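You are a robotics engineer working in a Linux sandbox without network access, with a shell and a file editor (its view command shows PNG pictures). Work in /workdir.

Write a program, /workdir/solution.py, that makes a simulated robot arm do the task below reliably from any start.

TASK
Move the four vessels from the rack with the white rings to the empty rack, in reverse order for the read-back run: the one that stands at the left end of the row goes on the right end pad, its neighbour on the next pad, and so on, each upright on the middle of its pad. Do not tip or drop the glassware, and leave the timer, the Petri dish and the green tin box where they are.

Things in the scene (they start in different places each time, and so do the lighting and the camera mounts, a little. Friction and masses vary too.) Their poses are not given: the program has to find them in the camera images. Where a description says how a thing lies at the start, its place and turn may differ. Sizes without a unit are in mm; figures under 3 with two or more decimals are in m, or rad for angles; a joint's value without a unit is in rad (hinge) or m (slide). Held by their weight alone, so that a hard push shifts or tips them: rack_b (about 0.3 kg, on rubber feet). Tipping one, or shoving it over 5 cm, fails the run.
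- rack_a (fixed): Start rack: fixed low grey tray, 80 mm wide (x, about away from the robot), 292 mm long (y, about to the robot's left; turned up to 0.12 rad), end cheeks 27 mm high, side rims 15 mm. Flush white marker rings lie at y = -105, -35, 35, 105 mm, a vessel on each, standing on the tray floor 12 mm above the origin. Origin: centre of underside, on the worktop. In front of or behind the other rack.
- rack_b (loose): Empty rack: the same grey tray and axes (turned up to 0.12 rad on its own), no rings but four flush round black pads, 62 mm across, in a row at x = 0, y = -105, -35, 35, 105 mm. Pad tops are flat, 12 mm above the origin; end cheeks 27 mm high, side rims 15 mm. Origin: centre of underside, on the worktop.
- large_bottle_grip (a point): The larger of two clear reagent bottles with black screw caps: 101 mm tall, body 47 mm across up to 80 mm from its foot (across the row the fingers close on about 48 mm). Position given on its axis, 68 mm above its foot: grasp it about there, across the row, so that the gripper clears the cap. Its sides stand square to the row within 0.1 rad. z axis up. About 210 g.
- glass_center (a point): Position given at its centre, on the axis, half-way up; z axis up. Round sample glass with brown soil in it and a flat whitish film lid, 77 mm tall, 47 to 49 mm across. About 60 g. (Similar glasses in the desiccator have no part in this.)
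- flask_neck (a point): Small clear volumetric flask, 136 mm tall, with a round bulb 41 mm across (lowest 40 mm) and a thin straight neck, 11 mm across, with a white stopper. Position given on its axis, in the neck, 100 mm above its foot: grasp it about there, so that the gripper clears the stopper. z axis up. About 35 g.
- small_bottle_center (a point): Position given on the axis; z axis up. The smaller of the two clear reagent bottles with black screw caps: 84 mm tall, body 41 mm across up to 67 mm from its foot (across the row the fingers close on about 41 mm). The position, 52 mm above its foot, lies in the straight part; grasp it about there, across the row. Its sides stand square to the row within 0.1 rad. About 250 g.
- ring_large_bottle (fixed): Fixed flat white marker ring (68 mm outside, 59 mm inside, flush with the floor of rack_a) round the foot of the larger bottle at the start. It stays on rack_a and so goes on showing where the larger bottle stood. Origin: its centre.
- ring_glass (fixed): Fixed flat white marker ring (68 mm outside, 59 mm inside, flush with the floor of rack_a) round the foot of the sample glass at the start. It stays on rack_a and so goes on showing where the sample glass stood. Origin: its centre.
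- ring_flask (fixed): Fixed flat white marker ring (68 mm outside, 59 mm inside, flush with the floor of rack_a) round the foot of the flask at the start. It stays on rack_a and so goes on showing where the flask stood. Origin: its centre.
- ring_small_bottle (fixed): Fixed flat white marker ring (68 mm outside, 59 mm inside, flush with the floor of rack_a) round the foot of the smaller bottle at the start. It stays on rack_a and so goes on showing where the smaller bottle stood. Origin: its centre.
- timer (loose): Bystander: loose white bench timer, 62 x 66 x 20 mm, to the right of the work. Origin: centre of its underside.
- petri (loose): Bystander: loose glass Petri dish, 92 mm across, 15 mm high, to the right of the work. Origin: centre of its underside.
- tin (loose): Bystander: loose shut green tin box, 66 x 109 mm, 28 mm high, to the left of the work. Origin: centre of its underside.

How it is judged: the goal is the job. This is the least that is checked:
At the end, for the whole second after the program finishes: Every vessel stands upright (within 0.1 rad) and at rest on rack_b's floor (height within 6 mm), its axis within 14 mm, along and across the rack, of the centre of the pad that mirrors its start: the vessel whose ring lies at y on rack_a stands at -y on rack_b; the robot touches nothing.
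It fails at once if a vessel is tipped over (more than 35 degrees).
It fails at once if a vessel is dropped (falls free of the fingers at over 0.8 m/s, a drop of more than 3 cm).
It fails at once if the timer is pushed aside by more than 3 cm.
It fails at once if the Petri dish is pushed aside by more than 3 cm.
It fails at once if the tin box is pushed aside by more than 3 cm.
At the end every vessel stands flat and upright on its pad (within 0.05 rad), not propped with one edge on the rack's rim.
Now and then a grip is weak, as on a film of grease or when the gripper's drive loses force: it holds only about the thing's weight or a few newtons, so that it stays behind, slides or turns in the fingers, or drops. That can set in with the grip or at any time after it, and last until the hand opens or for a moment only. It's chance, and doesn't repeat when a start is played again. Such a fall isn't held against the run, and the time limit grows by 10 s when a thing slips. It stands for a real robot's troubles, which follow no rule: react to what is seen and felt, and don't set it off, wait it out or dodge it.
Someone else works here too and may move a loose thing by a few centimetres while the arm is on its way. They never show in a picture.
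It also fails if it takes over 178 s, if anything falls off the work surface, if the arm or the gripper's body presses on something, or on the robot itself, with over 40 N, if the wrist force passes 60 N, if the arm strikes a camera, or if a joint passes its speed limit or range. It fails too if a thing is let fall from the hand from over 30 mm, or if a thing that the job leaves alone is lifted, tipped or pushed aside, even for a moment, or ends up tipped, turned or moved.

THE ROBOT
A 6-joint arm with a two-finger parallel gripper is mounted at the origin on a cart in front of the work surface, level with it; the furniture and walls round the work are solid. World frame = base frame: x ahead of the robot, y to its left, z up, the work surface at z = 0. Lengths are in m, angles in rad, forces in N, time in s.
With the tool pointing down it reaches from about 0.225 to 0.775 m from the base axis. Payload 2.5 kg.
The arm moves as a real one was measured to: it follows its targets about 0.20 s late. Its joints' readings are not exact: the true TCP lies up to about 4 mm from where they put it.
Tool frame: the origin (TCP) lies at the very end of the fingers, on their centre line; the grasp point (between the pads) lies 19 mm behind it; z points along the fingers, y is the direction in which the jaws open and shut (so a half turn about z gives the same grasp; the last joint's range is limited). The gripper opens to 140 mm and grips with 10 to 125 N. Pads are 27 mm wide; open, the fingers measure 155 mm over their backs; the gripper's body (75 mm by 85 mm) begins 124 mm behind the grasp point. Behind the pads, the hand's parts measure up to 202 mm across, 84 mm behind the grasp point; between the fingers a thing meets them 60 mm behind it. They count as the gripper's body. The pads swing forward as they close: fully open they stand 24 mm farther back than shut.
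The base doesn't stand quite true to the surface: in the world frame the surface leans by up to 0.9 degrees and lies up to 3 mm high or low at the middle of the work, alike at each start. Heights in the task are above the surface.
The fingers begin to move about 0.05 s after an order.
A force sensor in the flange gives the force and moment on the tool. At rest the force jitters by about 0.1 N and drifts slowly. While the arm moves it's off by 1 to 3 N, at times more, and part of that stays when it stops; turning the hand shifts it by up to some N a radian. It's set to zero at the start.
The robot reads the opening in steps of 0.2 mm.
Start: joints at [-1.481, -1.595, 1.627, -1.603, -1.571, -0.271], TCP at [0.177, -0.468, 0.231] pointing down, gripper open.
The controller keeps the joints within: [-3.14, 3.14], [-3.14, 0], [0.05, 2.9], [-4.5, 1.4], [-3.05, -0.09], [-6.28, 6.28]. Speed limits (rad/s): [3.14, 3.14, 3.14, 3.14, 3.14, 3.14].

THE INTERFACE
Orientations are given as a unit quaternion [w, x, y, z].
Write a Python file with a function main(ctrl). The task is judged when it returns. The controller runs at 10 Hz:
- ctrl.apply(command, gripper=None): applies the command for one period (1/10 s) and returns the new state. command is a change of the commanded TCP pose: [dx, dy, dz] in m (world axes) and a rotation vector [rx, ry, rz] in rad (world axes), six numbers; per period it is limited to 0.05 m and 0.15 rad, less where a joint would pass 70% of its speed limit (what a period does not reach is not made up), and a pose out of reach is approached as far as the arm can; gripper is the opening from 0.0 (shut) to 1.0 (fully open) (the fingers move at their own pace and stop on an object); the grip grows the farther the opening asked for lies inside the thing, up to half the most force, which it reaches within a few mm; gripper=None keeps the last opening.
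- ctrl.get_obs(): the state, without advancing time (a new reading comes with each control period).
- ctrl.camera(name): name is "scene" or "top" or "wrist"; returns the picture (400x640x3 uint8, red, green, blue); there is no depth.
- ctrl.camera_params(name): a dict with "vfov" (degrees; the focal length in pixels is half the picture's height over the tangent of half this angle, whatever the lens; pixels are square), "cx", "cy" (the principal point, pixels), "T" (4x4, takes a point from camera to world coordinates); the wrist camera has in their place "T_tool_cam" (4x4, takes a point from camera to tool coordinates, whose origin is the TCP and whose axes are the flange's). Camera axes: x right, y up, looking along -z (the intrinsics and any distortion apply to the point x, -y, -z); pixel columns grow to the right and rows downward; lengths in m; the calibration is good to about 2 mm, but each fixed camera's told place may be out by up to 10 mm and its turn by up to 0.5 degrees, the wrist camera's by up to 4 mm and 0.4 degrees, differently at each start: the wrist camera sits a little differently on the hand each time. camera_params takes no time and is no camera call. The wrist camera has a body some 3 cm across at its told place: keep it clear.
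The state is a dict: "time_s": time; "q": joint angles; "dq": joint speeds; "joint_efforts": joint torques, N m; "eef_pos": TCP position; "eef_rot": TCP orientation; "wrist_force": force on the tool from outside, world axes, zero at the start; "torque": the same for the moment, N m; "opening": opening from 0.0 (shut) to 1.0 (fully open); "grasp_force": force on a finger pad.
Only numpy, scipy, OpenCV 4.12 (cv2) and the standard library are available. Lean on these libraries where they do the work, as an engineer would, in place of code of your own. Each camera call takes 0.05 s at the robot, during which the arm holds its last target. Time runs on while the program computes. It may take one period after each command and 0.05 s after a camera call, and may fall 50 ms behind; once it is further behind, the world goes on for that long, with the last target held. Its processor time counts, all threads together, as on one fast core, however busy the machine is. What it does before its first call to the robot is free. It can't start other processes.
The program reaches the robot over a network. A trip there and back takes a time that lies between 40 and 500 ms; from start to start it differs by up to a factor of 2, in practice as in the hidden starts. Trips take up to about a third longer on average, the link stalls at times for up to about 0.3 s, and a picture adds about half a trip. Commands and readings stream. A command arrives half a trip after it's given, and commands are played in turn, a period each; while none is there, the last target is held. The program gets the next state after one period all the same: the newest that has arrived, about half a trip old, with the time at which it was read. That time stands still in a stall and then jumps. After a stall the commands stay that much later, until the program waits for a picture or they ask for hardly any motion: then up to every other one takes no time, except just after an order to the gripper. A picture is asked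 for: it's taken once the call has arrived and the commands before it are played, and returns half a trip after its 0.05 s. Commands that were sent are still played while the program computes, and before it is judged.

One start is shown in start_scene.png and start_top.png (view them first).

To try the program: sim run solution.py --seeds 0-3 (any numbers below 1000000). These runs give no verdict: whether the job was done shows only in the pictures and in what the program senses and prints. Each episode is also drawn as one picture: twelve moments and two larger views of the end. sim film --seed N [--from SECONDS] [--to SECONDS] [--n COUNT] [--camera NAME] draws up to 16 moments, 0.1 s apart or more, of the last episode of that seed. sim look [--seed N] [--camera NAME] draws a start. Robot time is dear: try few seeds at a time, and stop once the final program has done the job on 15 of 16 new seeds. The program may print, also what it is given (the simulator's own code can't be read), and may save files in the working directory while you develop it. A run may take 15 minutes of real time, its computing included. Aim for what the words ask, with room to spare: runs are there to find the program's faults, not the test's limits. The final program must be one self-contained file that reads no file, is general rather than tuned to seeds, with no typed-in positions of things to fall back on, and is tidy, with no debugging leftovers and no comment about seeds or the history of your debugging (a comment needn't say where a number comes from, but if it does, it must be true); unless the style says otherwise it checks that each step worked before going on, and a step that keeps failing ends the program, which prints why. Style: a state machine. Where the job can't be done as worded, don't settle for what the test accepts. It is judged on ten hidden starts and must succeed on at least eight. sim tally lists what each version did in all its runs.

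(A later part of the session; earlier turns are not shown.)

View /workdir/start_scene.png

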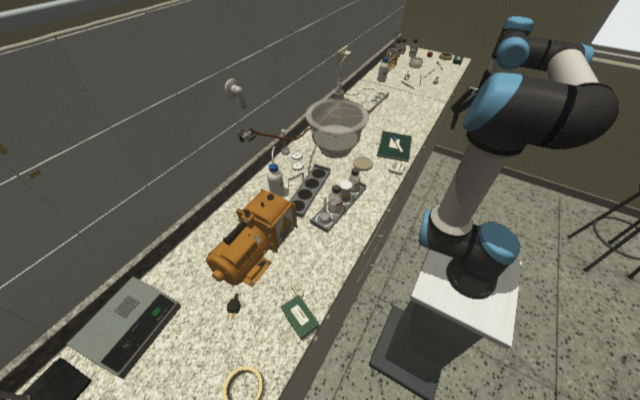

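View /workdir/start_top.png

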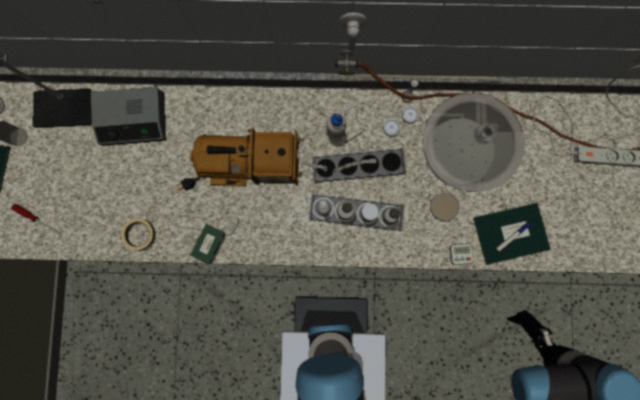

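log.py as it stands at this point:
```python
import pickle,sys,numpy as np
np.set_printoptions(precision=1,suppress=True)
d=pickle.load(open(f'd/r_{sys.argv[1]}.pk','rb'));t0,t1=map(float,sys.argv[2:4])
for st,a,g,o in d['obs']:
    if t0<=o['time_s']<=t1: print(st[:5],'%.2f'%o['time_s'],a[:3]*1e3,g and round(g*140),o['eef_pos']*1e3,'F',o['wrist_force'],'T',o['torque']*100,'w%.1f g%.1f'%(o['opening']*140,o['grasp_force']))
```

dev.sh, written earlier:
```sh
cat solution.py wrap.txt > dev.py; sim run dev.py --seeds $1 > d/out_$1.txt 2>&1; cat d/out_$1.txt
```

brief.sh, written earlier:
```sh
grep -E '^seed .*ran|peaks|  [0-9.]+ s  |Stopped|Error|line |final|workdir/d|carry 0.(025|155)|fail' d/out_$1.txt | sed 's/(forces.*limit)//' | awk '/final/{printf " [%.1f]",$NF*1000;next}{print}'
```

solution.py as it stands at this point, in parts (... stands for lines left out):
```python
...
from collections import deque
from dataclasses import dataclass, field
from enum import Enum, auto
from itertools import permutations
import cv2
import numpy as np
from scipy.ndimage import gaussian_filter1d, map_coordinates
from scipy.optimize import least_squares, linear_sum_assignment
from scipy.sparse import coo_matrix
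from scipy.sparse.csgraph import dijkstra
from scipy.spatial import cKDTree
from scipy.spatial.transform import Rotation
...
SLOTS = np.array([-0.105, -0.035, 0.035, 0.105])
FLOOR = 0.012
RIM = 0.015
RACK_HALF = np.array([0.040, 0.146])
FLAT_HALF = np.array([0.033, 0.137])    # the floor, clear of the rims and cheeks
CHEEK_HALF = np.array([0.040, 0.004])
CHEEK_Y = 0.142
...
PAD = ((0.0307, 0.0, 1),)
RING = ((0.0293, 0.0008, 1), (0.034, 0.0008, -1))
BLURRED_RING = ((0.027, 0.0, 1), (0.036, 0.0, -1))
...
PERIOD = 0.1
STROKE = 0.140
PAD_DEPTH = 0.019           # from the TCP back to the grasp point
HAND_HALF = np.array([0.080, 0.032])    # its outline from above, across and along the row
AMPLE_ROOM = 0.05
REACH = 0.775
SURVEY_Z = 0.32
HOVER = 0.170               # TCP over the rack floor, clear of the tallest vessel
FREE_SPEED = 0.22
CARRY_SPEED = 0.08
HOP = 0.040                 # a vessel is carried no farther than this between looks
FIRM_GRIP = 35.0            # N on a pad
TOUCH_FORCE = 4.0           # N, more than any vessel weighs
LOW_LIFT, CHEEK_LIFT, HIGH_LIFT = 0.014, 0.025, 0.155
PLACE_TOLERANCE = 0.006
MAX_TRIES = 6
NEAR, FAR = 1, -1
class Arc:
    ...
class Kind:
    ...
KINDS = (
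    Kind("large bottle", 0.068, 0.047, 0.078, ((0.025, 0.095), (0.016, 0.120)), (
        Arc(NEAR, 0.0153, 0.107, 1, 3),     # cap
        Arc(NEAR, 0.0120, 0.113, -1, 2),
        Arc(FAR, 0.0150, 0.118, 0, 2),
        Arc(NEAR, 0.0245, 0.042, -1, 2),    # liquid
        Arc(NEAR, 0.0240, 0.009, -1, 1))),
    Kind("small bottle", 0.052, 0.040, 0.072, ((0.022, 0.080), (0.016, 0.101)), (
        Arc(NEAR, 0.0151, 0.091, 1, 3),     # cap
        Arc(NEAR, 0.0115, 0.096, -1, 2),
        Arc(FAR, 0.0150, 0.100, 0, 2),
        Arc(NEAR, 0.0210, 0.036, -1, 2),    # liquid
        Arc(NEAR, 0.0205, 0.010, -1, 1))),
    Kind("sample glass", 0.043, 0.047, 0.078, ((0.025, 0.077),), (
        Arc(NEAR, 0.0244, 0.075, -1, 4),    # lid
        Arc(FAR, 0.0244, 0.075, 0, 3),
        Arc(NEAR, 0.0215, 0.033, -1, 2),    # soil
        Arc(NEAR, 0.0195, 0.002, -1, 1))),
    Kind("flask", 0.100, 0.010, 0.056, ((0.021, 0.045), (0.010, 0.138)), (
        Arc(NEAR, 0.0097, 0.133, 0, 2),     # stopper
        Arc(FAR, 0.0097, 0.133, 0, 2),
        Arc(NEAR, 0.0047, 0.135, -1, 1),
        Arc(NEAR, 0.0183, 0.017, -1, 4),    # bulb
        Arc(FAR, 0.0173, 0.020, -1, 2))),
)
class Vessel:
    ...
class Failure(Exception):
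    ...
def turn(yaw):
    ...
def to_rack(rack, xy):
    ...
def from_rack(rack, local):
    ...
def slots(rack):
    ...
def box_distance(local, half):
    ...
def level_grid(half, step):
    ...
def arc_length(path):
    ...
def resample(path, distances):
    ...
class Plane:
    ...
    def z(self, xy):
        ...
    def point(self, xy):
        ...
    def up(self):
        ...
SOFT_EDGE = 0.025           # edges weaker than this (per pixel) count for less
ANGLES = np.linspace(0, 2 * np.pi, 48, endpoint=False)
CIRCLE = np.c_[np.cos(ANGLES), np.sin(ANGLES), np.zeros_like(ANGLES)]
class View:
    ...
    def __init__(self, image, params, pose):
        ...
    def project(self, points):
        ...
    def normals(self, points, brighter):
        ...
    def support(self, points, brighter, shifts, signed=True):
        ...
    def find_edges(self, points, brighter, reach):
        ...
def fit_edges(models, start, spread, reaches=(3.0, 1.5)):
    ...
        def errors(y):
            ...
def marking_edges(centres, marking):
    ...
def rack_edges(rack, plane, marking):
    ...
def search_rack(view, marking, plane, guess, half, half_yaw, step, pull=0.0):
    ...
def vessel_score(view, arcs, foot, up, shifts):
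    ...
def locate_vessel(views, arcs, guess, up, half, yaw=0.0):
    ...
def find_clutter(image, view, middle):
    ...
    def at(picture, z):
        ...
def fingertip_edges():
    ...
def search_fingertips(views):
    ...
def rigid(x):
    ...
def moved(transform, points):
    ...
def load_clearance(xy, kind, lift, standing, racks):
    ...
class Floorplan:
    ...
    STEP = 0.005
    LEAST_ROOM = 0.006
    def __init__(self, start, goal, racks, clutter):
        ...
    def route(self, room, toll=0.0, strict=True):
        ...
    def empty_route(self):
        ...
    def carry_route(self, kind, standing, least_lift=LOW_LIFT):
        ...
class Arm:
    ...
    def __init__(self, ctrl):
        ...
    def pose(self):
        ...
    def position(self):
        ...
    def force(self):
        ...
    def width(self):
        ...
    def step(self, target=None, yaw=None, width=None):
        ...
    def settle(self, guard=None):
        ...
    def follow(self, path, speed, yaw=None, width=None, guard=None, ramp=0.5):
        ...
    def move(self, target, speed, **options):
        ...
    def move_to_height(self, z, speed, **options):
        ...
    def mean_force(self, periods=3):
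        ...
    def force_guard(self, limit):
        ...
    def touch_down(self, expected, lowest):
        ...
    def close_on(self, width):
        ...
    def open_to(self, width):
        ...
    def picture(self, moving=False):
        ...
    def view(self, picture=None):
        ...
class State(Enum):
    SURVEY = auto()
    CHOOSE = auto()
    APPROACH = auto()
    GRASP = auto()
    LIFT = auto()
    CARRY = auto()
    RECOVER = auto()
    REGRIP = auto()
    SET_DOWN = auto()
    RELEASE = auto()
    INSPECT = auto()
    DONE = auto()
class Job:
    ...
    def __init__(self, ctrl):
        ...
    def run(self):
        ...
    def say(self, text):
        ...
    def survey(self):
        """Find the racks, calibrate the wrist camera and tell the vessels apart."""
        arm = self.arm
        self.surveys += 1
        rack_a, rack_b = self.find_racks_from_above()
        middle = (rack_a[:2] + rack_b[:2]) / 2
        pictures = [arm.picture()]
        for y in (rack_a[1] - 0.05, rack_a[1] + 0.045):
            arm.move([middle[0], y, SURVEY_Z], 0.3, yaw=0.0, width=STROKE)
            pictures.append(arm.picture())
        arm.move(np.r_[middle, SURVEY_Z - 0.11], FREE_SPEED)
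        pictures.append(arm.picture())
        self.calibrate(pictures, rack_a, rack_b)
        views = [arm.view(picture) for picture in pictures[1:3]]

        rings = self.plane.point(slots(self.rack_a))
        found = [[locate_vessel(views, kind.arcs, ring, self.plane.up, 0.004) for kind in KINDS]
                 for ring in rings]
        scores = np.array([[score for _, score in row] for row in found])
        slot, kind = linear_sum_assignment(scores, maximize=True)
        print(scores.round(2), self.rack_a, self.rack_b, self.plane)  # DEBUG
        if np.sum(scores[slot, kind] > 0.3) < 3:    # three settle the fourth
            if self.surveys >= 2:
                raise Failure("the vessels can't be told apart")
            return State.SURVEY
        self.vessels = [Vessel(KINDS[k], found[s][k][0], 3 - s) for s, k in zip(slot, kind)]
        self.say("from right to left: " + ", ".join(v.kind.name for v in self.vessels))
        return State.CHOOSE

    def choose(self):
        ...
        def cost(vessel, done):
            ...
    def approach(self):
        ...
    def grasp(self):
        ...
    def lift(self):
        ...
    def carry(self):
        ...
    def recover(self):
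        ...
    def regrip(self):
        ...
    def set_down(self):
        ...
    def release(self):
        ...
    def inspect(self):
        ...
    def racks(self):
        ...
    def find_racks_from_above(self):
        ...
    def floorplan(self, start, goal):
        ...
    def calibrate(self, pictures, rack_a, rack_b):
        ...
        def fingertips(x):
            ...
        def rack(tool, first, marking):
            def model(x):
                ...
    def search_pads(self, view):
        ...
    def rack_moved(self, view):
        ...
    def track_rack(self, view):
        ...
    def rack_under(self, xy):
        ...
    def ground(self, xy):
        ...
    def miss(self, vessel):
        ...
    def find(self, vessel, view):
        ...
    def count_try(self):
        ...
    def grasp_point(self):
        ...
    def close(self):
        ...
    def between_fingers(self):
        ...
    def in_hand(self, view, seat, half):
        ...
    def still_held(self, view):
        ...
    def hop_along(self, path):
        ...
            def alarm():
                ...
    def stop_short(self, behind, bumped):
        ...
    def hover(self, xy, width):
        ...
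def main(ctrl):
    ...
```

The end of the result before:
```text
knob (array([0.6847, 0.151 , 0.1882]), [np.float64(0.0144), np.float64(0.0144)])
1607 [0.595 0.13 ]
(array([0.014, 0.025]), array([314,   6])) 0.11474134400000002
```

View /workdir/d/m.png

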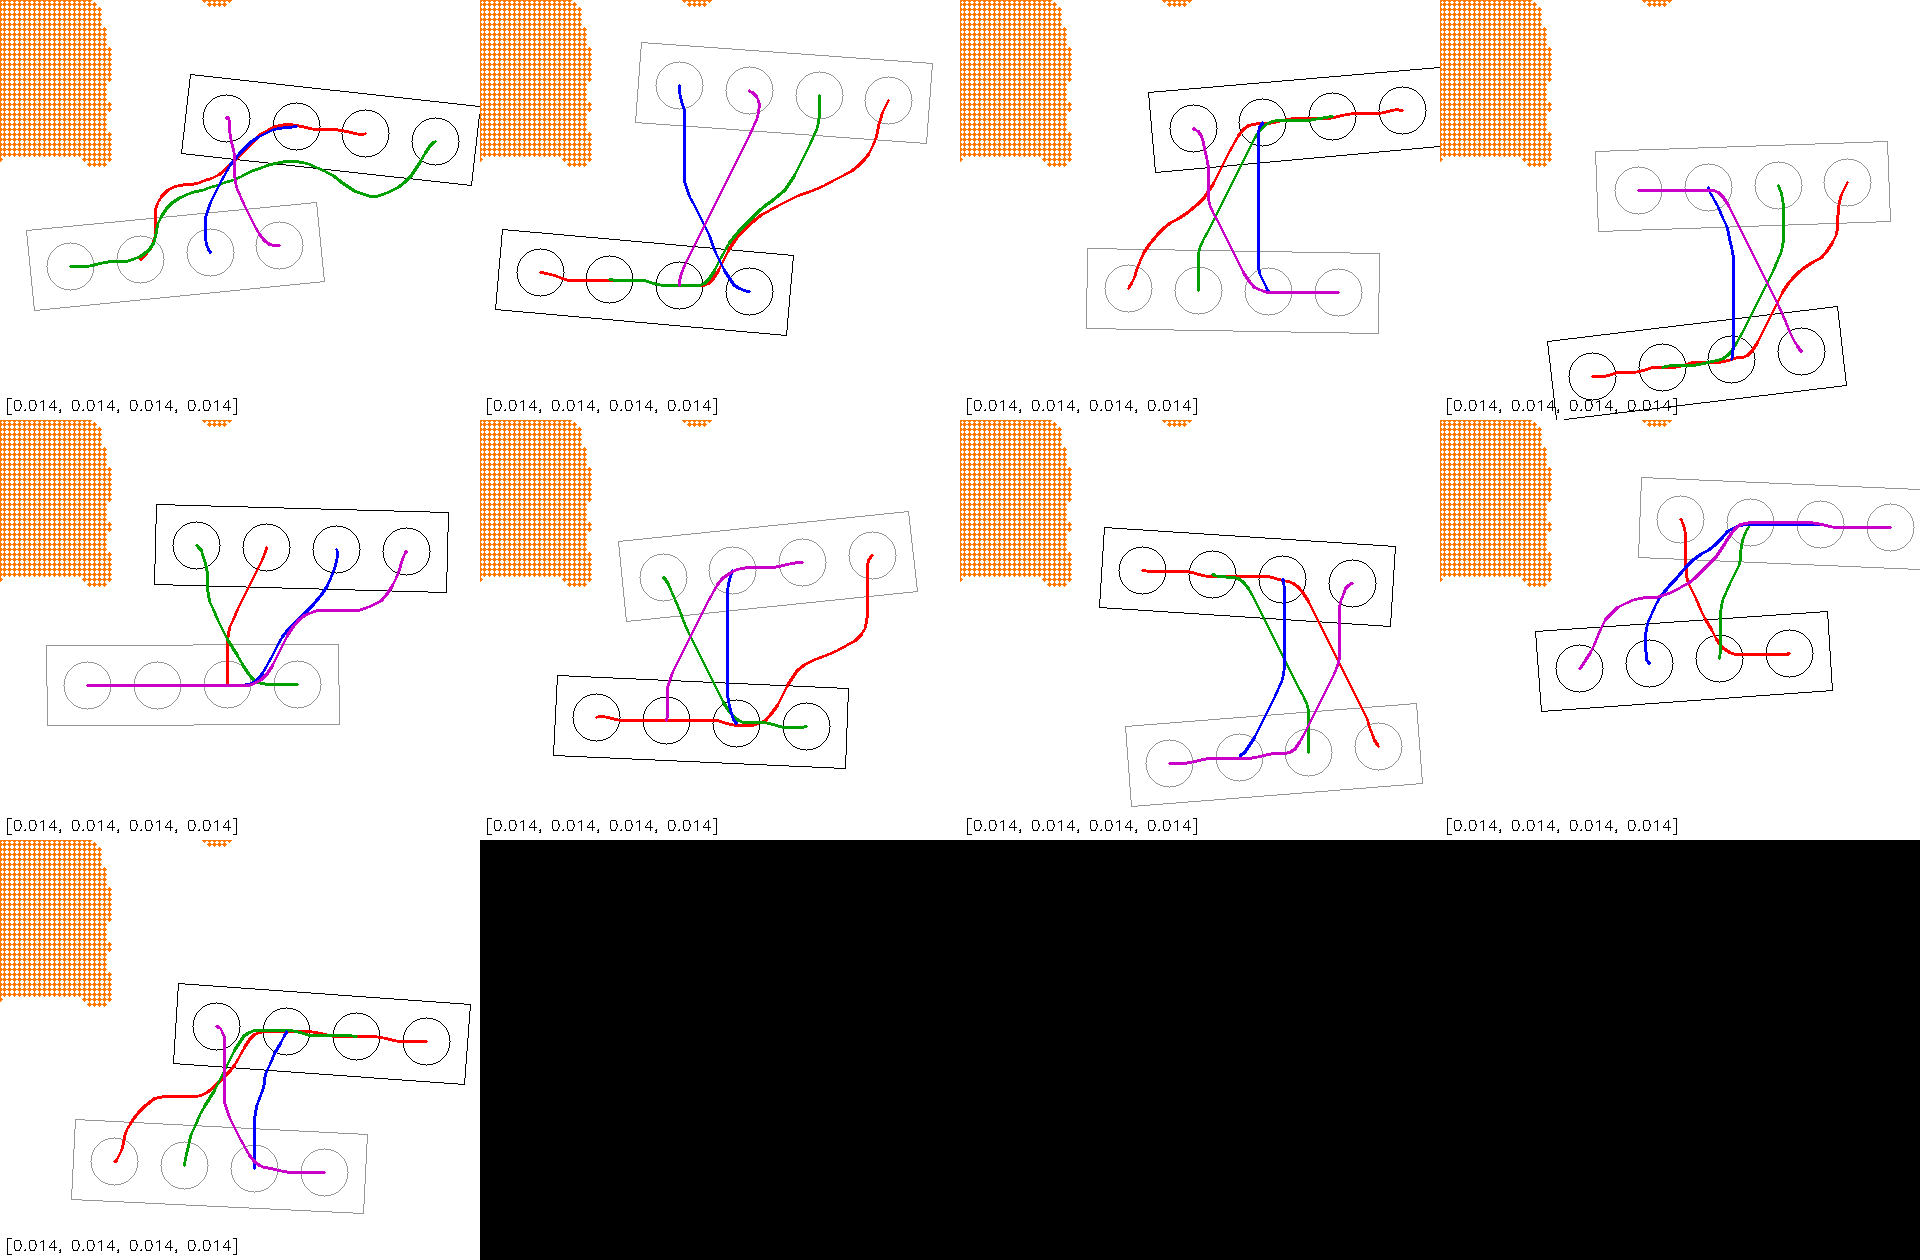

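```bash
cd /workdir; python3 - <<'E'
s=open('solution.py').read()
a="        self.calibrate(pictures, rack_a, rack_b)\n"
s=s.replace(a,a+"        self.clutter += self.rack_a[:2] - rack_a[:2]    # the top camera's error\n")
open('solution.py','w').write(s)
import pickle,glob,numpy as np
for f in sorted(glob.glob('d/r_*.pk'))[:4]:
    d=pickle.load(open(f,'rb'));print([(round(o['opening']*140,1),round(o['grasp_force'],1)) for st,a,g,o in d['obs'] if st=='GRASP' and 0<o['grasp_force']<12])
for f in sorted(glob.glob('d/r_*.pk')):
    d=pickle.load(open(f,'rb'));G=[(round(o['time_s'],1),round(o['grasp_force'])) for st,a,g,o in d['obs'] if st in('LIFT','CARRY','SET_DOWN') and o['grasp_force']<50]
    if G:print(f,G[:4],len(G))
E
python3 - <<'E'
w=open('/workdir/wrap.txt').read()
w=w.replace("""        o=s.c.apply(a,g); s.obs.append((s.state,np.array(a),g,o)); return o""","""        j=s.job
        if s.loose and g is not None and g*140>s.loose+2: s.loose=0
        if s.state=='CARRY' and j.vessel.kind.name not in s.hit and not s.loose and len(s.hit)<3:
            s.n+=1
            if s.n>s.when:
                nm=j.vessel.kind.name; s.hit.add(nm); s.n=0; s.when=s.rng.integers(2,26); s.grease=s.rng.random()<.5
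                s.w0=j.arm.obs['opening']
                s.loose=s.w0*140+{'large bottle':2.9,'small bottle':3.1,'sample glass':2.3,'flask':2.0}[nm]; g=s.loose/140
                print('  %.1f s  INJECT'%j.arm.obs['time_s'],nm,'grease' if s.grease else 'drive',j.arm.target, np.array(a[:2])*1e3)
        o=s.c.apply(a,g); s.obs.append((s.state,np.array(a),g,o)); return s.fake(o)
    def fake(s,o):
        if s.loose and s.grease: o=dict(o,grasp_force=60.)
        return o""")
w=w.replace("s.state=''","s.state=''; s.loose=0; s.hit=set(); s.n=0; s.rng=np.random.default_rng(int(c.camera_params('top')['T'][2,3]*1e6)); s.when=s.rng.integers(2,26)")
w=w.replace("def get_obs(s): return s.c.get_obs()","def get_obs(s): return s.fake(s.c.get_obs())").replace("d/r_%d","d/i_%d")
open('/workdir/inj.txt','w').write(w)
E
sed 's/wrap.txt/inj.txt/; s/out_/inj_/g' dev.sh > inj.sh; sed -i 's/^seed .\*ran/^seed [0-9]+:/; s/\^seed \.\*ran/^seed [0-9]+:/; s#d/out_$1#d/${2:-out}_$1#' brief.sh; bash inj.sh 12-15 > /dev/null; bash brief.sh 12-15 inj
```

```text
[(47.6, 0.2), (10.5, 0.0), (49.4, 6.7), (42.4, 8.0)]
[(49.2, 0.1), (47.6, 0.7), (42.2, 5.1), (49.2, 0.2), (47.6, 1.7), (12.1, 1.3), (9.6, 6.7), (9.8, 5.5), (9.8, 5.5), (9.8, 5.5), (9.8, 5.5), (9.8, 5.5), (9.8, 5.5), (9.8, 5.5), (9.8, 5.5), (9.8, 5.5), (9.8, 5.5), (10.5, 0.0)]
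[(47.6, 0.3), (12.1, 0.0), (10.5, 0.0), (49.2, 2.7), (42.2, 2.0)]
[(49.2, 5.2), (42.2, 4.7), (47.6, 1.5), (11.9, 0.0), (10.7, 5.3)]
d/r_139566.pk [(39.1, 34)] 1
seed 12: stopped at 71.00 s: the force at the wrist passed 60 N (71.0 s, 2.81 s of it while the program computed)
  peaks : {'wrist_N': 60.64, 'joint_speed': 0.25}
       8.4 s  from right to left: large bottle, sample glass, flask, small bottle
      15.8 s  poor grip on the large bottle: 47 mm, 8 N
      27.4 s  INJECT large bottle grease [ 0.5826 -0.115   0.078 ] [-3.5659  7.1181]
      28.2 s  the large bottle has slipped
      58.7 s  large bottle placed, 2.9 mm off centre
      69.5 s  INJECT sample glass drive [ 0.6059 -0.0838  0.0533] [-6.4007  3.2029]
      70.2 s  the sample glass has slipped
seed 13: ran (108.62 s, 2.75 s of it while the program computed)
  peaks : {'wrist_N': 17.57, 'joint_speed': 0.26}; upsets: ['rack_b was moved 32 mm at 6.8 s']
       7.6 s  from right to left: large bottle, sample glass, flask, small bottle
      16.1 s  INJECT large bottle grease [ 0.6389 -0.1543  0.0798] [-7.4026  1.3958]
      32.4 s  large bottle placed, 1.4 mm off centre
      43.0 s  INJECT sample glass grease [ 0.5824 -0.0747  0.0536] [-6.908  3.454]
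      44.8 s  the sample glass has slipped
      57.1 s  the sample glass has slipped
      67.8 s  the sample glass has slipped
      78.5 s  the sample glass has slipped
      89.2 s  the sample glass has slipped
      99.9 s  the sample glass has slipped
    Stopped: the sample glass was not placed in 6 tries
    /workdir/d/i_140573.pk
seed 14: ran (132.81 s, 4.66 s of it while the program computed)
  peaks : {'wrist_N': 25.04, 'joint_speed': 0.26}
       8.0 s  from right to left: large bottle, flask, sample glass, small bottle
      18.7 s  INJECT large bottle grease [ 0.5405 -0.1404  0.079 ] [-6.4029  4.5306]
      31.9 s  large bottle placed, 1.0 mm off centre
      42.3 s  INJECT small bottle grease [0.5086 0.0119 0.0614] [-6.9271 -3.4636]
      43.0 s  the small bottle has slipped
      66.5 s  small bottle placed, 1.9 mm off centre
      78.0 s  INJECT sample glass grease [ 0.4955 -0.032   0.0526] [-6.0111 -2.9763]
      80.5 s  the sample glass has slipped
     100.4 s  sample glass placed, 2.0 mm off centre
     107.4 s  poor grip on the flask: 9 mm, 20 N
     127.9 s  flask placed, 1.0 mm off centre
 [0.9] [0.8] [2.6] [2.4]     131.1 s  all four vessels stand on their pads
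    /workdir/d/i_139566.pk
seed 15: ran (112.53 s, 4.73 s of it while the program computed)
  peaks : {'wrist_N': 13.54, 'joint_speed': 0.27}
       8.1 s  from right to left: flask, large bottle, small bottle, sample glass
      17.7 s  INJECT flask grease [0.5385 0.0205 0.1099] [6.6317 0.8043]
      26.6 s  flask placed, 1.5 mm off centre
      37.1 s  INJECT large bottle drive [0.5679 0.0063 0.0784] [ 6.4816 -3.2407]
      44.9 s  large bottle placed, 1.5 mm off centre
      56.1 s  INJECT small bottle grease [0.4925 0.0247 0.0612] [ 6.7621 -3.4926]
      61.1 s  the small bottle bumped into something
      61.5 s  the small bottle has slipped
      80.3 s  small bottle placed, 1.5 mm off centre
     107.4 s  sample glass placed, 1.9 mm off centre
 [1.5] [2.0] [1.4] [2.2]     110.8 s  all four vessels stand on their pads
    /workdir/d/i_139602.pk
```

```bash
cd /workdir; sim film --seed 12 --from 69.4 --to 71 --n 8 --camera wrist; sed 's#d/r_#d/i_#' show.py > showi.py; sed 's#d/r_#d/i_#' log.py > logi.py; python3 showi.py 140573 42 70; sed -n '/^seed 13:/,/^seed 14:/p' d/inj_12-15.txt | sed -n '/INJECT sample/,+40p'; sed -n '/^seed 12:/,/^seed 13:/p' d/inj_12-15.txt | sed -n '/INJECT large/,+30p;/INJECT sample/,+9p'
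```

View /workdir/d/m.png

```text
picture: /workdir/pics/part_1_12.png
      43.0 s  INJECT sample glass grease [ 0.5824 -0.0747  0.0536] [-6.908  3.454]
      hand 43.7 0.07 0.29 -10.5
      rack [0.71 0.5  0.2  0.01] [1.5 0.  0. ]
      hand 44.8 0.10 0.32 -18.0
      44.8 s  the sample glass has slipped
    44.8 RECOVER
    53.2 REGRIP
      closed 44.6 61 [-0.0626  2.001   5.2395]
    55.6 LIFT
      rack [0.62 0.42 0.34 0.15] [0. 0. 0.]
      hand 57.1 0.11 0.62 -14.0
      57.1 s  the sample glass has slipped
    57.1 RECOVER
    64.0 REGRIP
      closed 44.6 61 [0.1201 2.297  6.0828]
    66.4 LIFT
      rack [0.75 0.47 0.29 0.17] [0. 0. 0.]
      hand 67.8 0.11 0.64 -13.7
      67.8 s  the sample glass has slipped
    67.8 RECOVER
    75.1 REGRIP
      closed 44.6 61 [0.0662 2.0853 5.7732]
    77.0 LIFT
      rack [0.77 0.48 0.31 0.18] [0. 0. 0.]
      hand 78.5 0.11 0.63 -13.7
      78.5 s  the sample glass has slipped
    78.5 RECOVER
    85.8 REGRIP
      closed 44.6 61 [-0.1189  2.0564  5.944 ]
    87.7 LIFT
      rack [0.76 0.5  0.3  0.17] [0. 0. 0.]
      hand 89.2 0.12 0.63 -13.7
      89.2 s  the sample glass has slipped
    89.2 RECOVER
    96.4 REGRIP
      closed 43.8 60 [0.5407 1.8083 4.3627]
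    98.4 LIFT
      rack [0.76 0.53 0.25 0.16] [0. 0. 0.]
      hand 99.9 0.06 0.58 -16.2
      99.9 s  the sample glass has slipped
    99.9 RECOVER
      27.4 s  INJECT large bottle grease [ 0.5826 -0.115   0.078 ] [-3.5659  7.1181]
      hand 28.2 0.12 0.33 -10.5
      28.2 s  the large bottle has slipped
    28.2 RECOVER
    38.1 REGRIP
      closed 44.6 62 [-1.1257  1.0079  5.4881]
    41.0 LIFT
      rack [ 0.42  0.24 -0.01  0.  ] [0. 0. 0.]
      hand 42.7 0.60 0.60 0.0
    42.7 CARRY
      carry 0.014 0.34483524524309633
      hand 43.8 0.60 0.60 0.0
      rack [0.49 0.27 0.24 0.  ] [0. 0. 0.]
      hand 45.0 0.60 0.60 0.3
      rack [0.71 0.29 0.37 0.08] [ 1.5 -1.5  0. ]
      hand 46.1 0.60 0.60 0.3
      rack [0.76 0.23 0.2  0.1 ] [ 0.  0. 20.]
      hand 47.2 0.60 0.60 0.0
      rack [0.49 0.31 0.24 0.21] [ 1.5 -1.5  0. ]
      hand 48.3 0.59 0.59 0.3
      rack [0.63 0.19 0.19 0.23] [ 0.  -1.5  0. ]
      hand 49.5 0.59 0.59 0.0
      rack [0.68 0.55 0.06 0.27] [ 1.5 -1.5  0. ]
      hand 50.6 0.60 0.60 -0.2
      rack [0.65 0.77 0.11 0.18] [ 1.5 -1.5  0. ]
      hand 51.7 0.60 0.60 -0.2
      rack [0.3  0.7  0.56 0.08] [ 1.5 -1.5  0. ]
      hand 53.5 0.59 0.59 0.0
      rack [0.   0.52 0.75 0.17] [1.5 0.  0. ]
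    53.6 SET_DOWN
      touch -0.1 [-1.5251  0.4828  6.286 ]
      69.5 s  INJECT sample glass drive [ 0.6059 -0.0838  0.0533] [-6.4007  3.2029]
      hand 70.2 0.22 0.47 -2.7
      70.2 s  the sample glass has slipped
    70.2 RECOVER
seed 13: ran (108.62 s, 2.75 s of it while the program computed)
```

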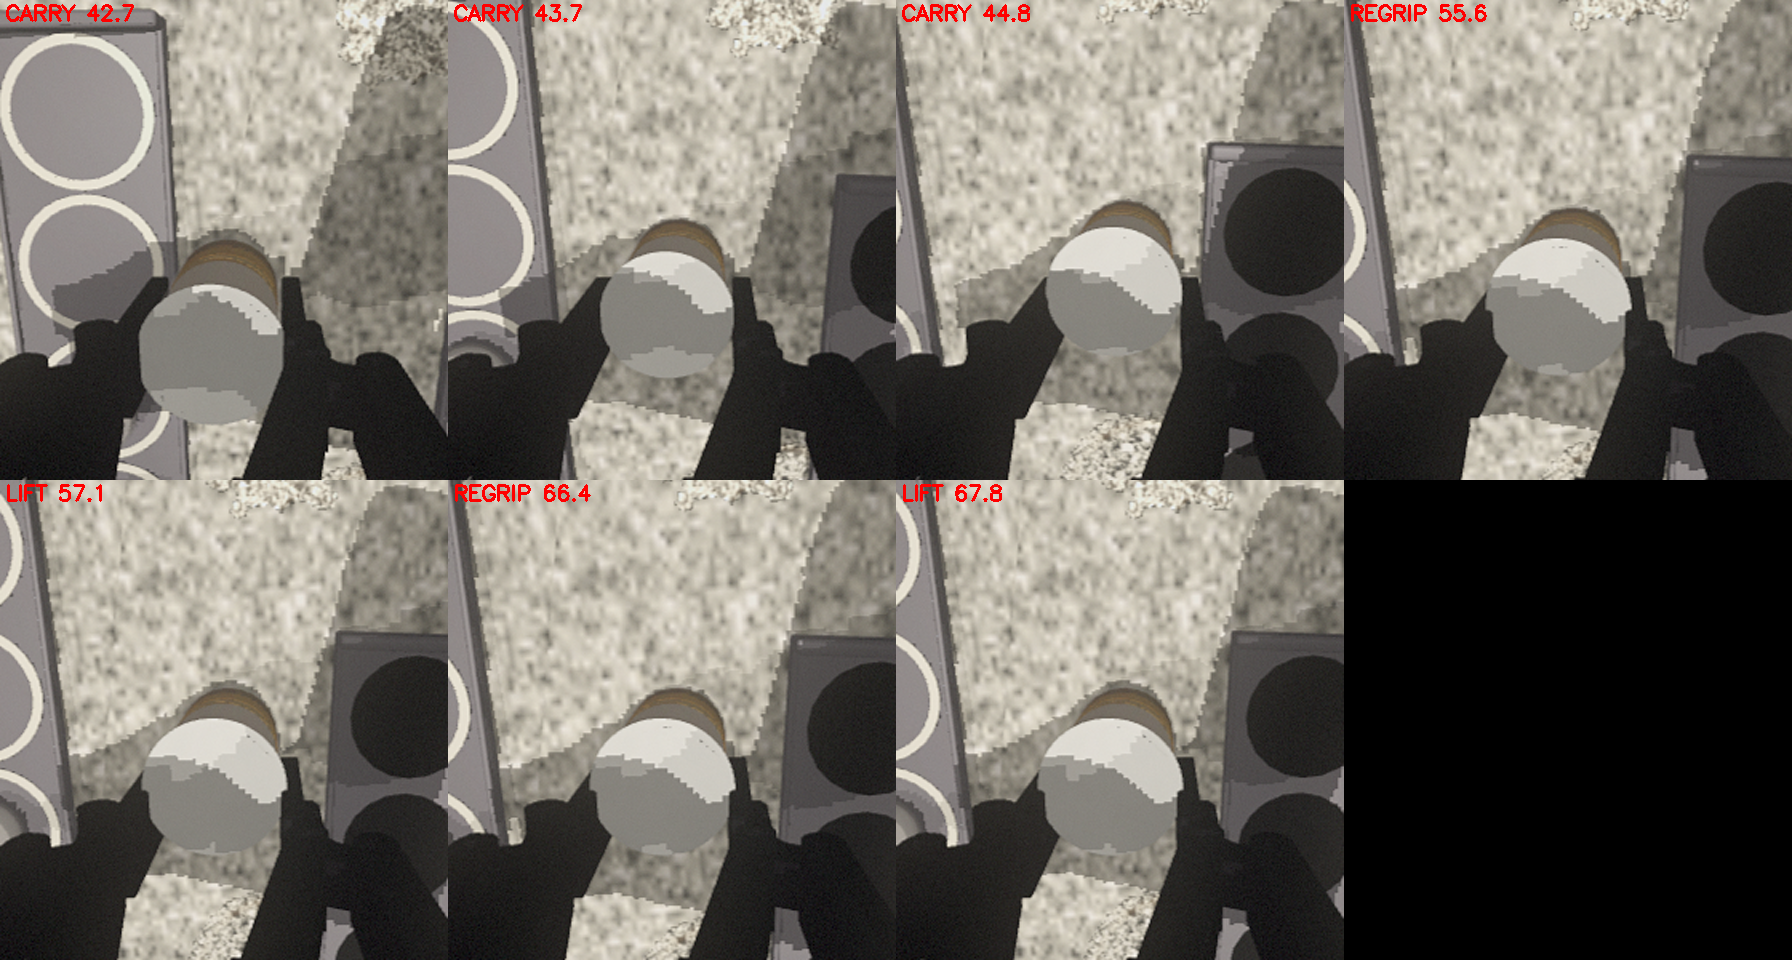

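View /workdir/pics/part_1_12.png

```bash
cd /workdir; python3 logi.py 139602 56 62.5 | cut -c1-120; python3 logi.py 139566 42 44.5 | cut -c1-120;  python3 log.py 139566 38.5 39.8
```

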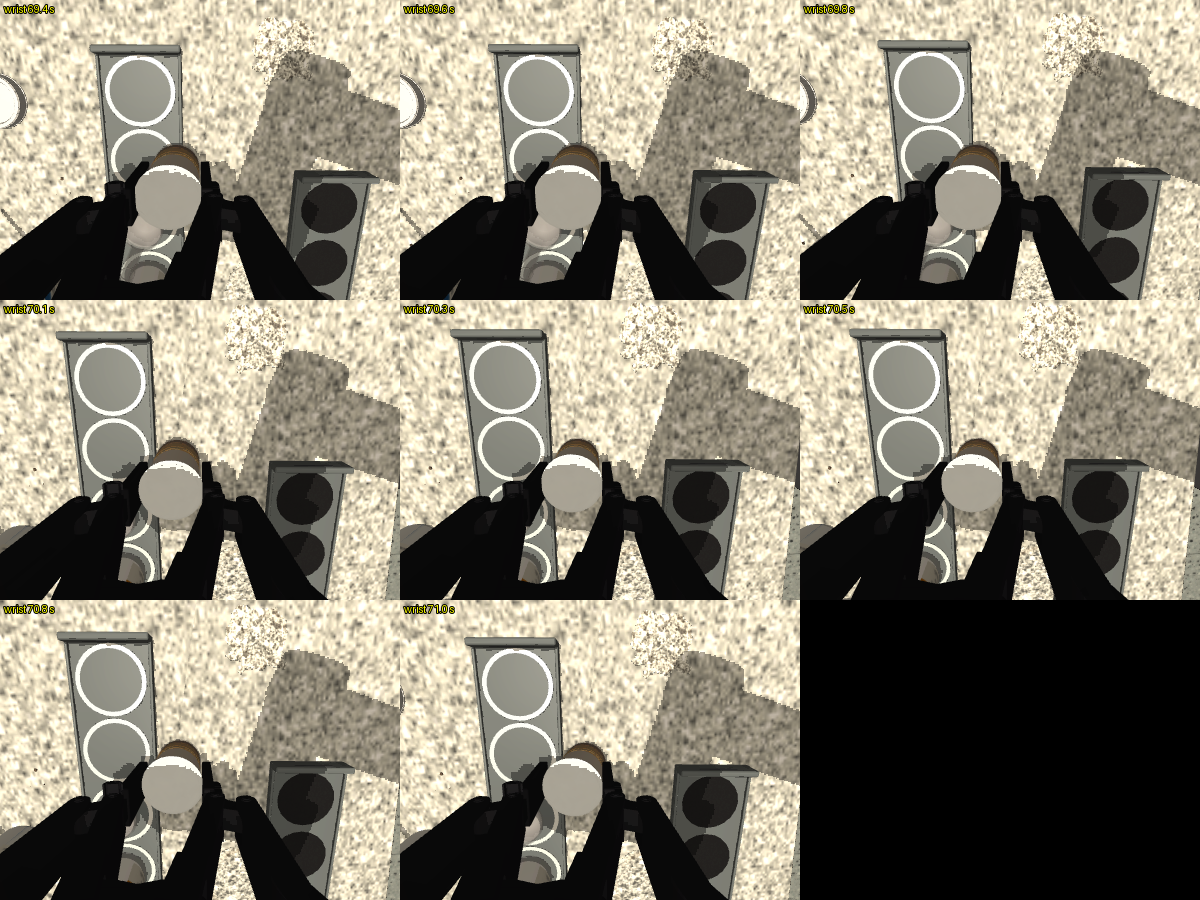

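```text
CARRY 56.01 [ 6.6 -3.7  0.1] None [469.7  38.4  60.6] F [ 0.5 -0.4 -2.3] T [5.1 4.3 1.1] w39.6 g59.4
CARRY 56.10 [ 6.8 -3.5  0.1] None [471.2  37.3  60.6] F [ 0.6 -0.1 -1.9] T [5.6 7.3 1.8] w39.6 g59.4
CARRY 56.21 [ 6.8 -3.5  0.1] 43 [475.5  34.3  60.8] F [ 0.6 -0.3 -2.4] T [3.8 4.1 1.4] w39.6 g59.4
CARRY 56.31 [ 3.4 -1.7  0.1] None [481.1  31.   60.9] F [ 1.  -0.3 -2.1] T [0.9 2.9 1.6] w39.6 g59.4
CARRY 56.80 [ 3.3 -1.9  0.1] None [501.9  19.8  61.4] F [ 0.2 -0.1  0.6] T [16.4 13.9  0.7] w42.8 g0.5
CARRY 56.90 [ 6.4 -4.   0.1] None [502.3  19.6  61.4] F [ 0.4 -0.4  0.8] T [16.1 14.5  0.6] w42.8 g0.5
CARRY 57.01 [ 6.  -4.7  0.1] None [502.7  19.4  61.4] F [ 0.1 -0.   0.5] T [19.5 19.   0.4] w42.8 g0.6
CARRY 57.10 [ 5.4 -5.3  0.1] None [504.3  18.5  61.5] F [-0.1  0.   0.3] T [20.8 18.9  1.6] w42.8 g0.6
CARRY 57.21 [ 5.1 -5.6  0.1] None [508.7  15.7  61.5] F [ 0.8  0.  -0.7] T [14.9 10.   0.6] w42.8 g0.7
CARRY 57.31 [ 2.3 -3.   0.1] None [513.9  11.9  61.6] F [ 0.8 -0.3 -1.1] T [10.1  6.2 -0.1] w42.8 g0.7
CARRY 57.80 [ 2.2 -3.1  0.1] None [530.6  -4.6  62.1] F [ 0.4 -0.4  0.7] T [13.5 21.3  1.2] w42.8 g0.3
CARRY 57.91 [ 3.9 -6.5  0.1] None [530.9  -5.   62.1] F [ 0.3 -0.2  0.4] T [13.  21.1  1.7] w42.8 g0.3
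CARRY 58.00 [ 3.6 -6.7  0.1] None [531.1  -5.2  62.1] F [-0.1 -0.1  0.3] T [18.8 24.7  0.5] w42.8 g0.3
CARRY 58.10 [ 3.5 -6.8  0.1] None [532.3  -6.9  62.1] F [-0.2  0.1  0.5] T [18.2 24.8  0.5] w42.8 g0.3
CARRY 58.20 [ 3.4 -6.8  0.1] None [534.8 -10.8  62.2] F [0.6 0.2 0.2] T [15.9  8.2  1.2] w42.8 g0.2
CARRY 58.31 [ 1.7 -3.4  0.1] None [538.2 -16.9  62.4] F [-0.2  0.4  0.4] T [33.2 33.6  0.7] w42.8 g0.5
CARRY 58.82 [ 1.7 -3.4  0.1] None [549.1 -37.9  62.8] F [0.7 0.1 0.3] T [19.6  9.5  0.7] w42.8 g0.4
CARRY 58.92 [ 3.7 -6.7  0.1] None [549.3 -38.2  62.8] F [0.7 0.2 0.1] T [21.4 11.   1.9] w42.8 g0.4
CARRY 59.02 [ 4.  -6.4  0.1] None [549.4 -38.6  62.8] F [ 0.3  0.7 -0. ] T [24.8 12.5  2.3] w42.8 g0.4
CARRY 59.12 [ 4.8 -5.9  0.1] None [550.5 -40.6  62.8] F [ 0.5  0.5 -0.1] T [26.1 15.8  2.8] w42.8 g0.4
CARRY 59.22 [ 5.4 -5.3  0.1] None [552.8 -44.8  62.9] F [ 0.6 -0.  -0.9] T [20.1 12.2  0.8] w42.8 g0.4
CARRY 59.31 [ 3.  -2.3  0.1] None [555.9 -49.9  63. ] F [ 0.8  0.1 -0.5] T [15.4 11.2  2.8] w42.8 g0.4
CARRY 59.82 [ 3.1 -2.2  0.1] None [571.6 -68.1  63.5] F [0.2 0.1 0.2] T [16.5 14.6  0.9] w42.8 g0.4
CARRY 59.91 [ 6.5 -3.9  0.1] None [571.9 -68.3  63.4] F [-0.2  0.3  0.1] T [15.7 16.   0.8] w42.8 g0.4
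CARRY 60.02 [ 6.7 -3.5  0.1] None [572.2 -68.6  63.4] F [-0.3 -0.1  0.3] T [17.1 21.7  1.9] w42.8 g0.4
CARRY 60.12 [ 6.9 -3.2  0.1] None [574.  -69.8  63.5] F [-0.2  0.  -0.6] T [15.  22.6  2. ] w42.8 g0.4
CARRY 60.21 [ 7.1 -2.7  0.1] None [577.7 -72.1  63.5] F [ 0.3  0.  -0.4] T [11.  18.2  2.4] w42.8 g0.4
CARRY 60.32 [ 3.7 -0.9  0.1] None [583.8 -75.5  63.7] F [-3.4  1.1  2.9] T [ 56.9 130.8   3.1] w42.8 g1.7
CARRY 60.42 [-14.7   6.7  -0.3] None [590.1 -78.6  63.9] F [-2.8  1.   4. ] T [ 57.2 123.9   0.8] w42.8 g1.8
CARRY 60.51 [-14.7   6.7  -0.3] None [596.2 -81.3  64.1] F [-2.7  0.8  5.1] T [ 55.5 133.2   2. ] w42.8 g2.3
CARRY 60.62 [0. 0. 0.] None [600.8 -82.8  64.5] F [-2.9  0.5  9.6] T [ 62.2 177.5   3. ] w42.8 g4.4
CARRY 60.72 [0. 0. 0.] None [596.4 -80.6  64.1] F [ 1.4 -1.   0.4] T [ 0.4 -4.4  0. ] w42.8 g0.1
CARRY 60.81 [0. 0. 0.] None [587.6 -76.4  63.8] F [ 0.2 -0.6 -0.2] T [ 1.2 29.8  2.6] w42.8 g0.3
CARRY 60.92 [0. 0. 0.] None [581.1 -73.3  63.8] F [ 2.  -0.8  0. ] T [  2.5 -17.    2. ] w42.8 g0.2
CARRY 61.02 [0. 0. 0.] None [578.6 -72.2  63.8] F [ 1.5 -0.8  0.5] T [ -4.9 -17.3  -0.2] w42.8 g0.3
CARRY 61.11 [0. 0. 0.] None [577.7 -71.8  63.8] F [ 1.8 -1.2  1.2] T [ -8.1 -25.2   1.8] w42.8 g0.4
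RECOV 61.56 [0. 0. 0.] None [577.1 -71.5  63.7] F [ 2.1 -0.9  1.2] T [-10.  -32.5   3. ] w42.8 g0.5
RECOV 61.66 [0. 0. 0.] None [577.1 -71.5  63.7] F [ 2.1 -1.   1. ] T [-10.5 -30.3   1.5] w42.8 g0.5
RECOV 61.76 [0. 0. 0.] None [577.1 -71.5  63.8] F [ 2.  -0.9  0.9] T [ -9.7 -29.    2.1] w42.8 g0.4
RECOV 61.86 [0. 0. 0.] None [577.1 -71.5  63.8] F [ 2.2 -0.8  1.3] T [ -9.3 -28.7   1.4] w42.8 g0.4
RECOV 61.96 [0. 0. 0.] None [577.1 -71.5  63.7] F [ 2.1 -0.7  1.1] T [ -9.3 -29.8   0.6] w42.8 g0.4
RECOV 62.06 [ 0.   0.  -0.7] None [577.1 -71.5  63.7] F [ 2.2 -1.2  1. ] T [ -9.5 -29.4   2.6] w42.8 g0.4
RECOV 62.15 [ 0.   0.  -0.7] None [577.1 -71.5  63.7] F [ 2.3 -0.8  1.2] T [-10.6 -29.4   2.4] w42.8 g0.4
RECOV 62.26 [ 0.   0.  -0.5] None [577.1 -71.5  63.7] F [ 2.1 -0.8  1.2] T [ -4.9 -27.6   2.3] w42.8 g0.4
RECOV 62.35 [ 0.  0. -0.] None [577.1 -71.5  63.4] F [ 2.3 -0.6  1.2] T [ -1.7 -29.3   1.4] w42.8 g0.4
RECOV 62.45 [ 0.   0.  -0.3] None [577.2 -71.5  62.9] F [ 2.3 -0.5  1.2] T [  0.6 -31.4   1.5] w42.8 g0.5
CARRY 42.11 [-3.5 -1.7 -0. ] None [526.1  20.8  61.2] F [-0.1  0.4 -3.3] T [-0.  -0.1  1.3] w39.4 g59.9
CARRY 42.21 [-6.9 -3.5 -0. ] None [525.8  20.7  61.2] F [-0.   0.1 -3.4] T [-0.  -2.5  1.4] w39.4 g59.9
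CARRY 42.31 [-6.9 -3.5 -0. ] None [525.7  20.6  61.2] F [ 0.3  0.2 -3.2] T [ 2.  -3.4  0.3] w39.4 g59.9
CARRY 42.41 [-6.9 -3.5 -0. ] 43 [524.9  20.2  61.2] F [ 0.6  0.7 -3.1] T [ 3.9 -8.4  0.2] w39.4 g59.9
CARRY 42.51 [-6.9 -3.5 -0. ] None [521.8  18.7  61.1] F [ 0.5  0.2 -3.4] T [ 3.2 -8.9  0.6] w39.4 g59.9
CARRY 42.61 [-3.5 -1.7 -0. ] None [516.7  16.   61.1] F [-0.1  0.7 -3.3] T [ 1.9 -5.1  1. ] w39.4 g59.9
RECOV 43.13 [2.7 1.4 0. ] None [492.8   3.8  61.8] F [3.2 2.  4.1] T [  58.8 -123.9   -0.5] w42.6 g2.2
RECOV 43.24 [5.4 2.7 0. ] None [492.4   3.5  61.9] F [4.  2.2 5.1] T [  77.2 -142.4    0.3] w42.6 g2.6
RECOV 43.33 [5.4 2.7 0. ] None [492.2   3.4  61.9] F [3.7 1.8 5.1] T [  67.5 -136.1    0.7] w42.6 g2.5
RECOV 43.43 [5.4 2.7 0. ] None [492.7   3.6  61.8] F [2.5 0.9 3.1] T [ 36.4 -86.   -0.1] w42.6 g1.8
RECOV 43.54 [2.7 1.4 0. ] None [494.6   4.8  61.4] F [ 0.5 -0.6 -0.3] T [ -3.7 -16.2  -0. ] w42.6 g0.3
RECOV 43.63 [0. 0. 0.] None [498.3   6.7  61.3] F [ 0.5  0.  -0.8] T [ -4.2 -19.6  -0.1] w42.6 g0.3
RECOV 43.73 [0. 0. 0.] None [503.2   9.1  61.3] F [-4.8 -1.7  3.3] T [-46.6 141.3  -0. ] w42.6 g1.9
RECOV 43.83 [0. 0. 0.] None [507.7  11.4  61.3] F [-0.8 -0.3  0.3] T [-11.4  27.1   0.1] w42.6 g0.4
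RECOV 43.93 [0. 0. 0.] None [510.7  12.9  61.3] F [-1.  -0.1  0.3] T [-9.  21.  -0.2] w42.6 g0.4
RECOV 44.03 [0. 0. 0.] None [512.   13.6  61.3] F [-1.2 -0.3  0.5] T [-11.3  25.4   1. ] w42.6 g0.4
RECOV 44.13 [0. 0. 0.] None [512.5  13.8  61.2] F [-1.2 -0.5  0.6] T [-11.3  25.1   1.1] w42.6 g0.4
RECOV 44.23 [0. 0. 0.] None [512.7  14.   61.2] F [-1.3 -0.2  0.6] T [-11.5  26.4   1.4] w42.6 g0.4
RECOV 44.33 [0. 0. 0.] None [512.8  14.   61.3] F [-1.1 -0.4  0.4] T [-11.9  25.5   0.4] w42.6 g0.4
RECOV 44.44 [ 0.   0.  -0.7] None [512.8  14.   61.2] F [-1.  -0.2  0.3] T [-12.1  26.5   0.2] w42.6 g0.4
LIFT 38.53 [0.  0.  4.7] None [598.8  45.7  48.4] F [-1.3 -0.3  5.3] T [-11.8  35.9   0.5] w39.4 g59.4
LIFT 38.64 [0.  0.  3.5] None [598.7  45.7  48.5] F [ 0.4 -0.2 -1. ] T [ -2.7 -21.4  -0.5] w39.4 g59.8
LIFT 38.73 [0.  0.  1.2] None [598.3  45.8  49.2] F [ 0.1 -0.2 -3.5] T [ 1.5  0.2 -0.5] w39.4 g59.9
LIFT 38.83 [0. 0. 0.] None [598.3  45.8  51.7] F [-0.2 -0.  -3.7] T [ 1.2 -0.7  0.8] w39.4 g59.9
LIFT 38.93 [0. 0. 0.] None [598.4  45.8  55.3] F [-0.3  0.4 -3.3] T [ 1.1 -2.  -0.8] w39.4 g59.9
LIFT 39.03 [0. 0. 0.] None [598.4  45.8  58.4] F [-0.2 -0.6 -3.8] T [ 1.1 -1.9  0.1] w39.4 g59.9
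LIFT 39.14 [0. 0. 0.] None [598.4  45.8  60.4] F [-0.3  0.1 -2.8] T [ 0.5 -1.   0.7] w39.6 g33.9
LIFT 39.23 [0. 0. 0.] None [598.4  45.8  61.1] F [-0.2  0.1 -3. ] T [ 0.8  1.4 -0.3] w38.2 g68.3
```

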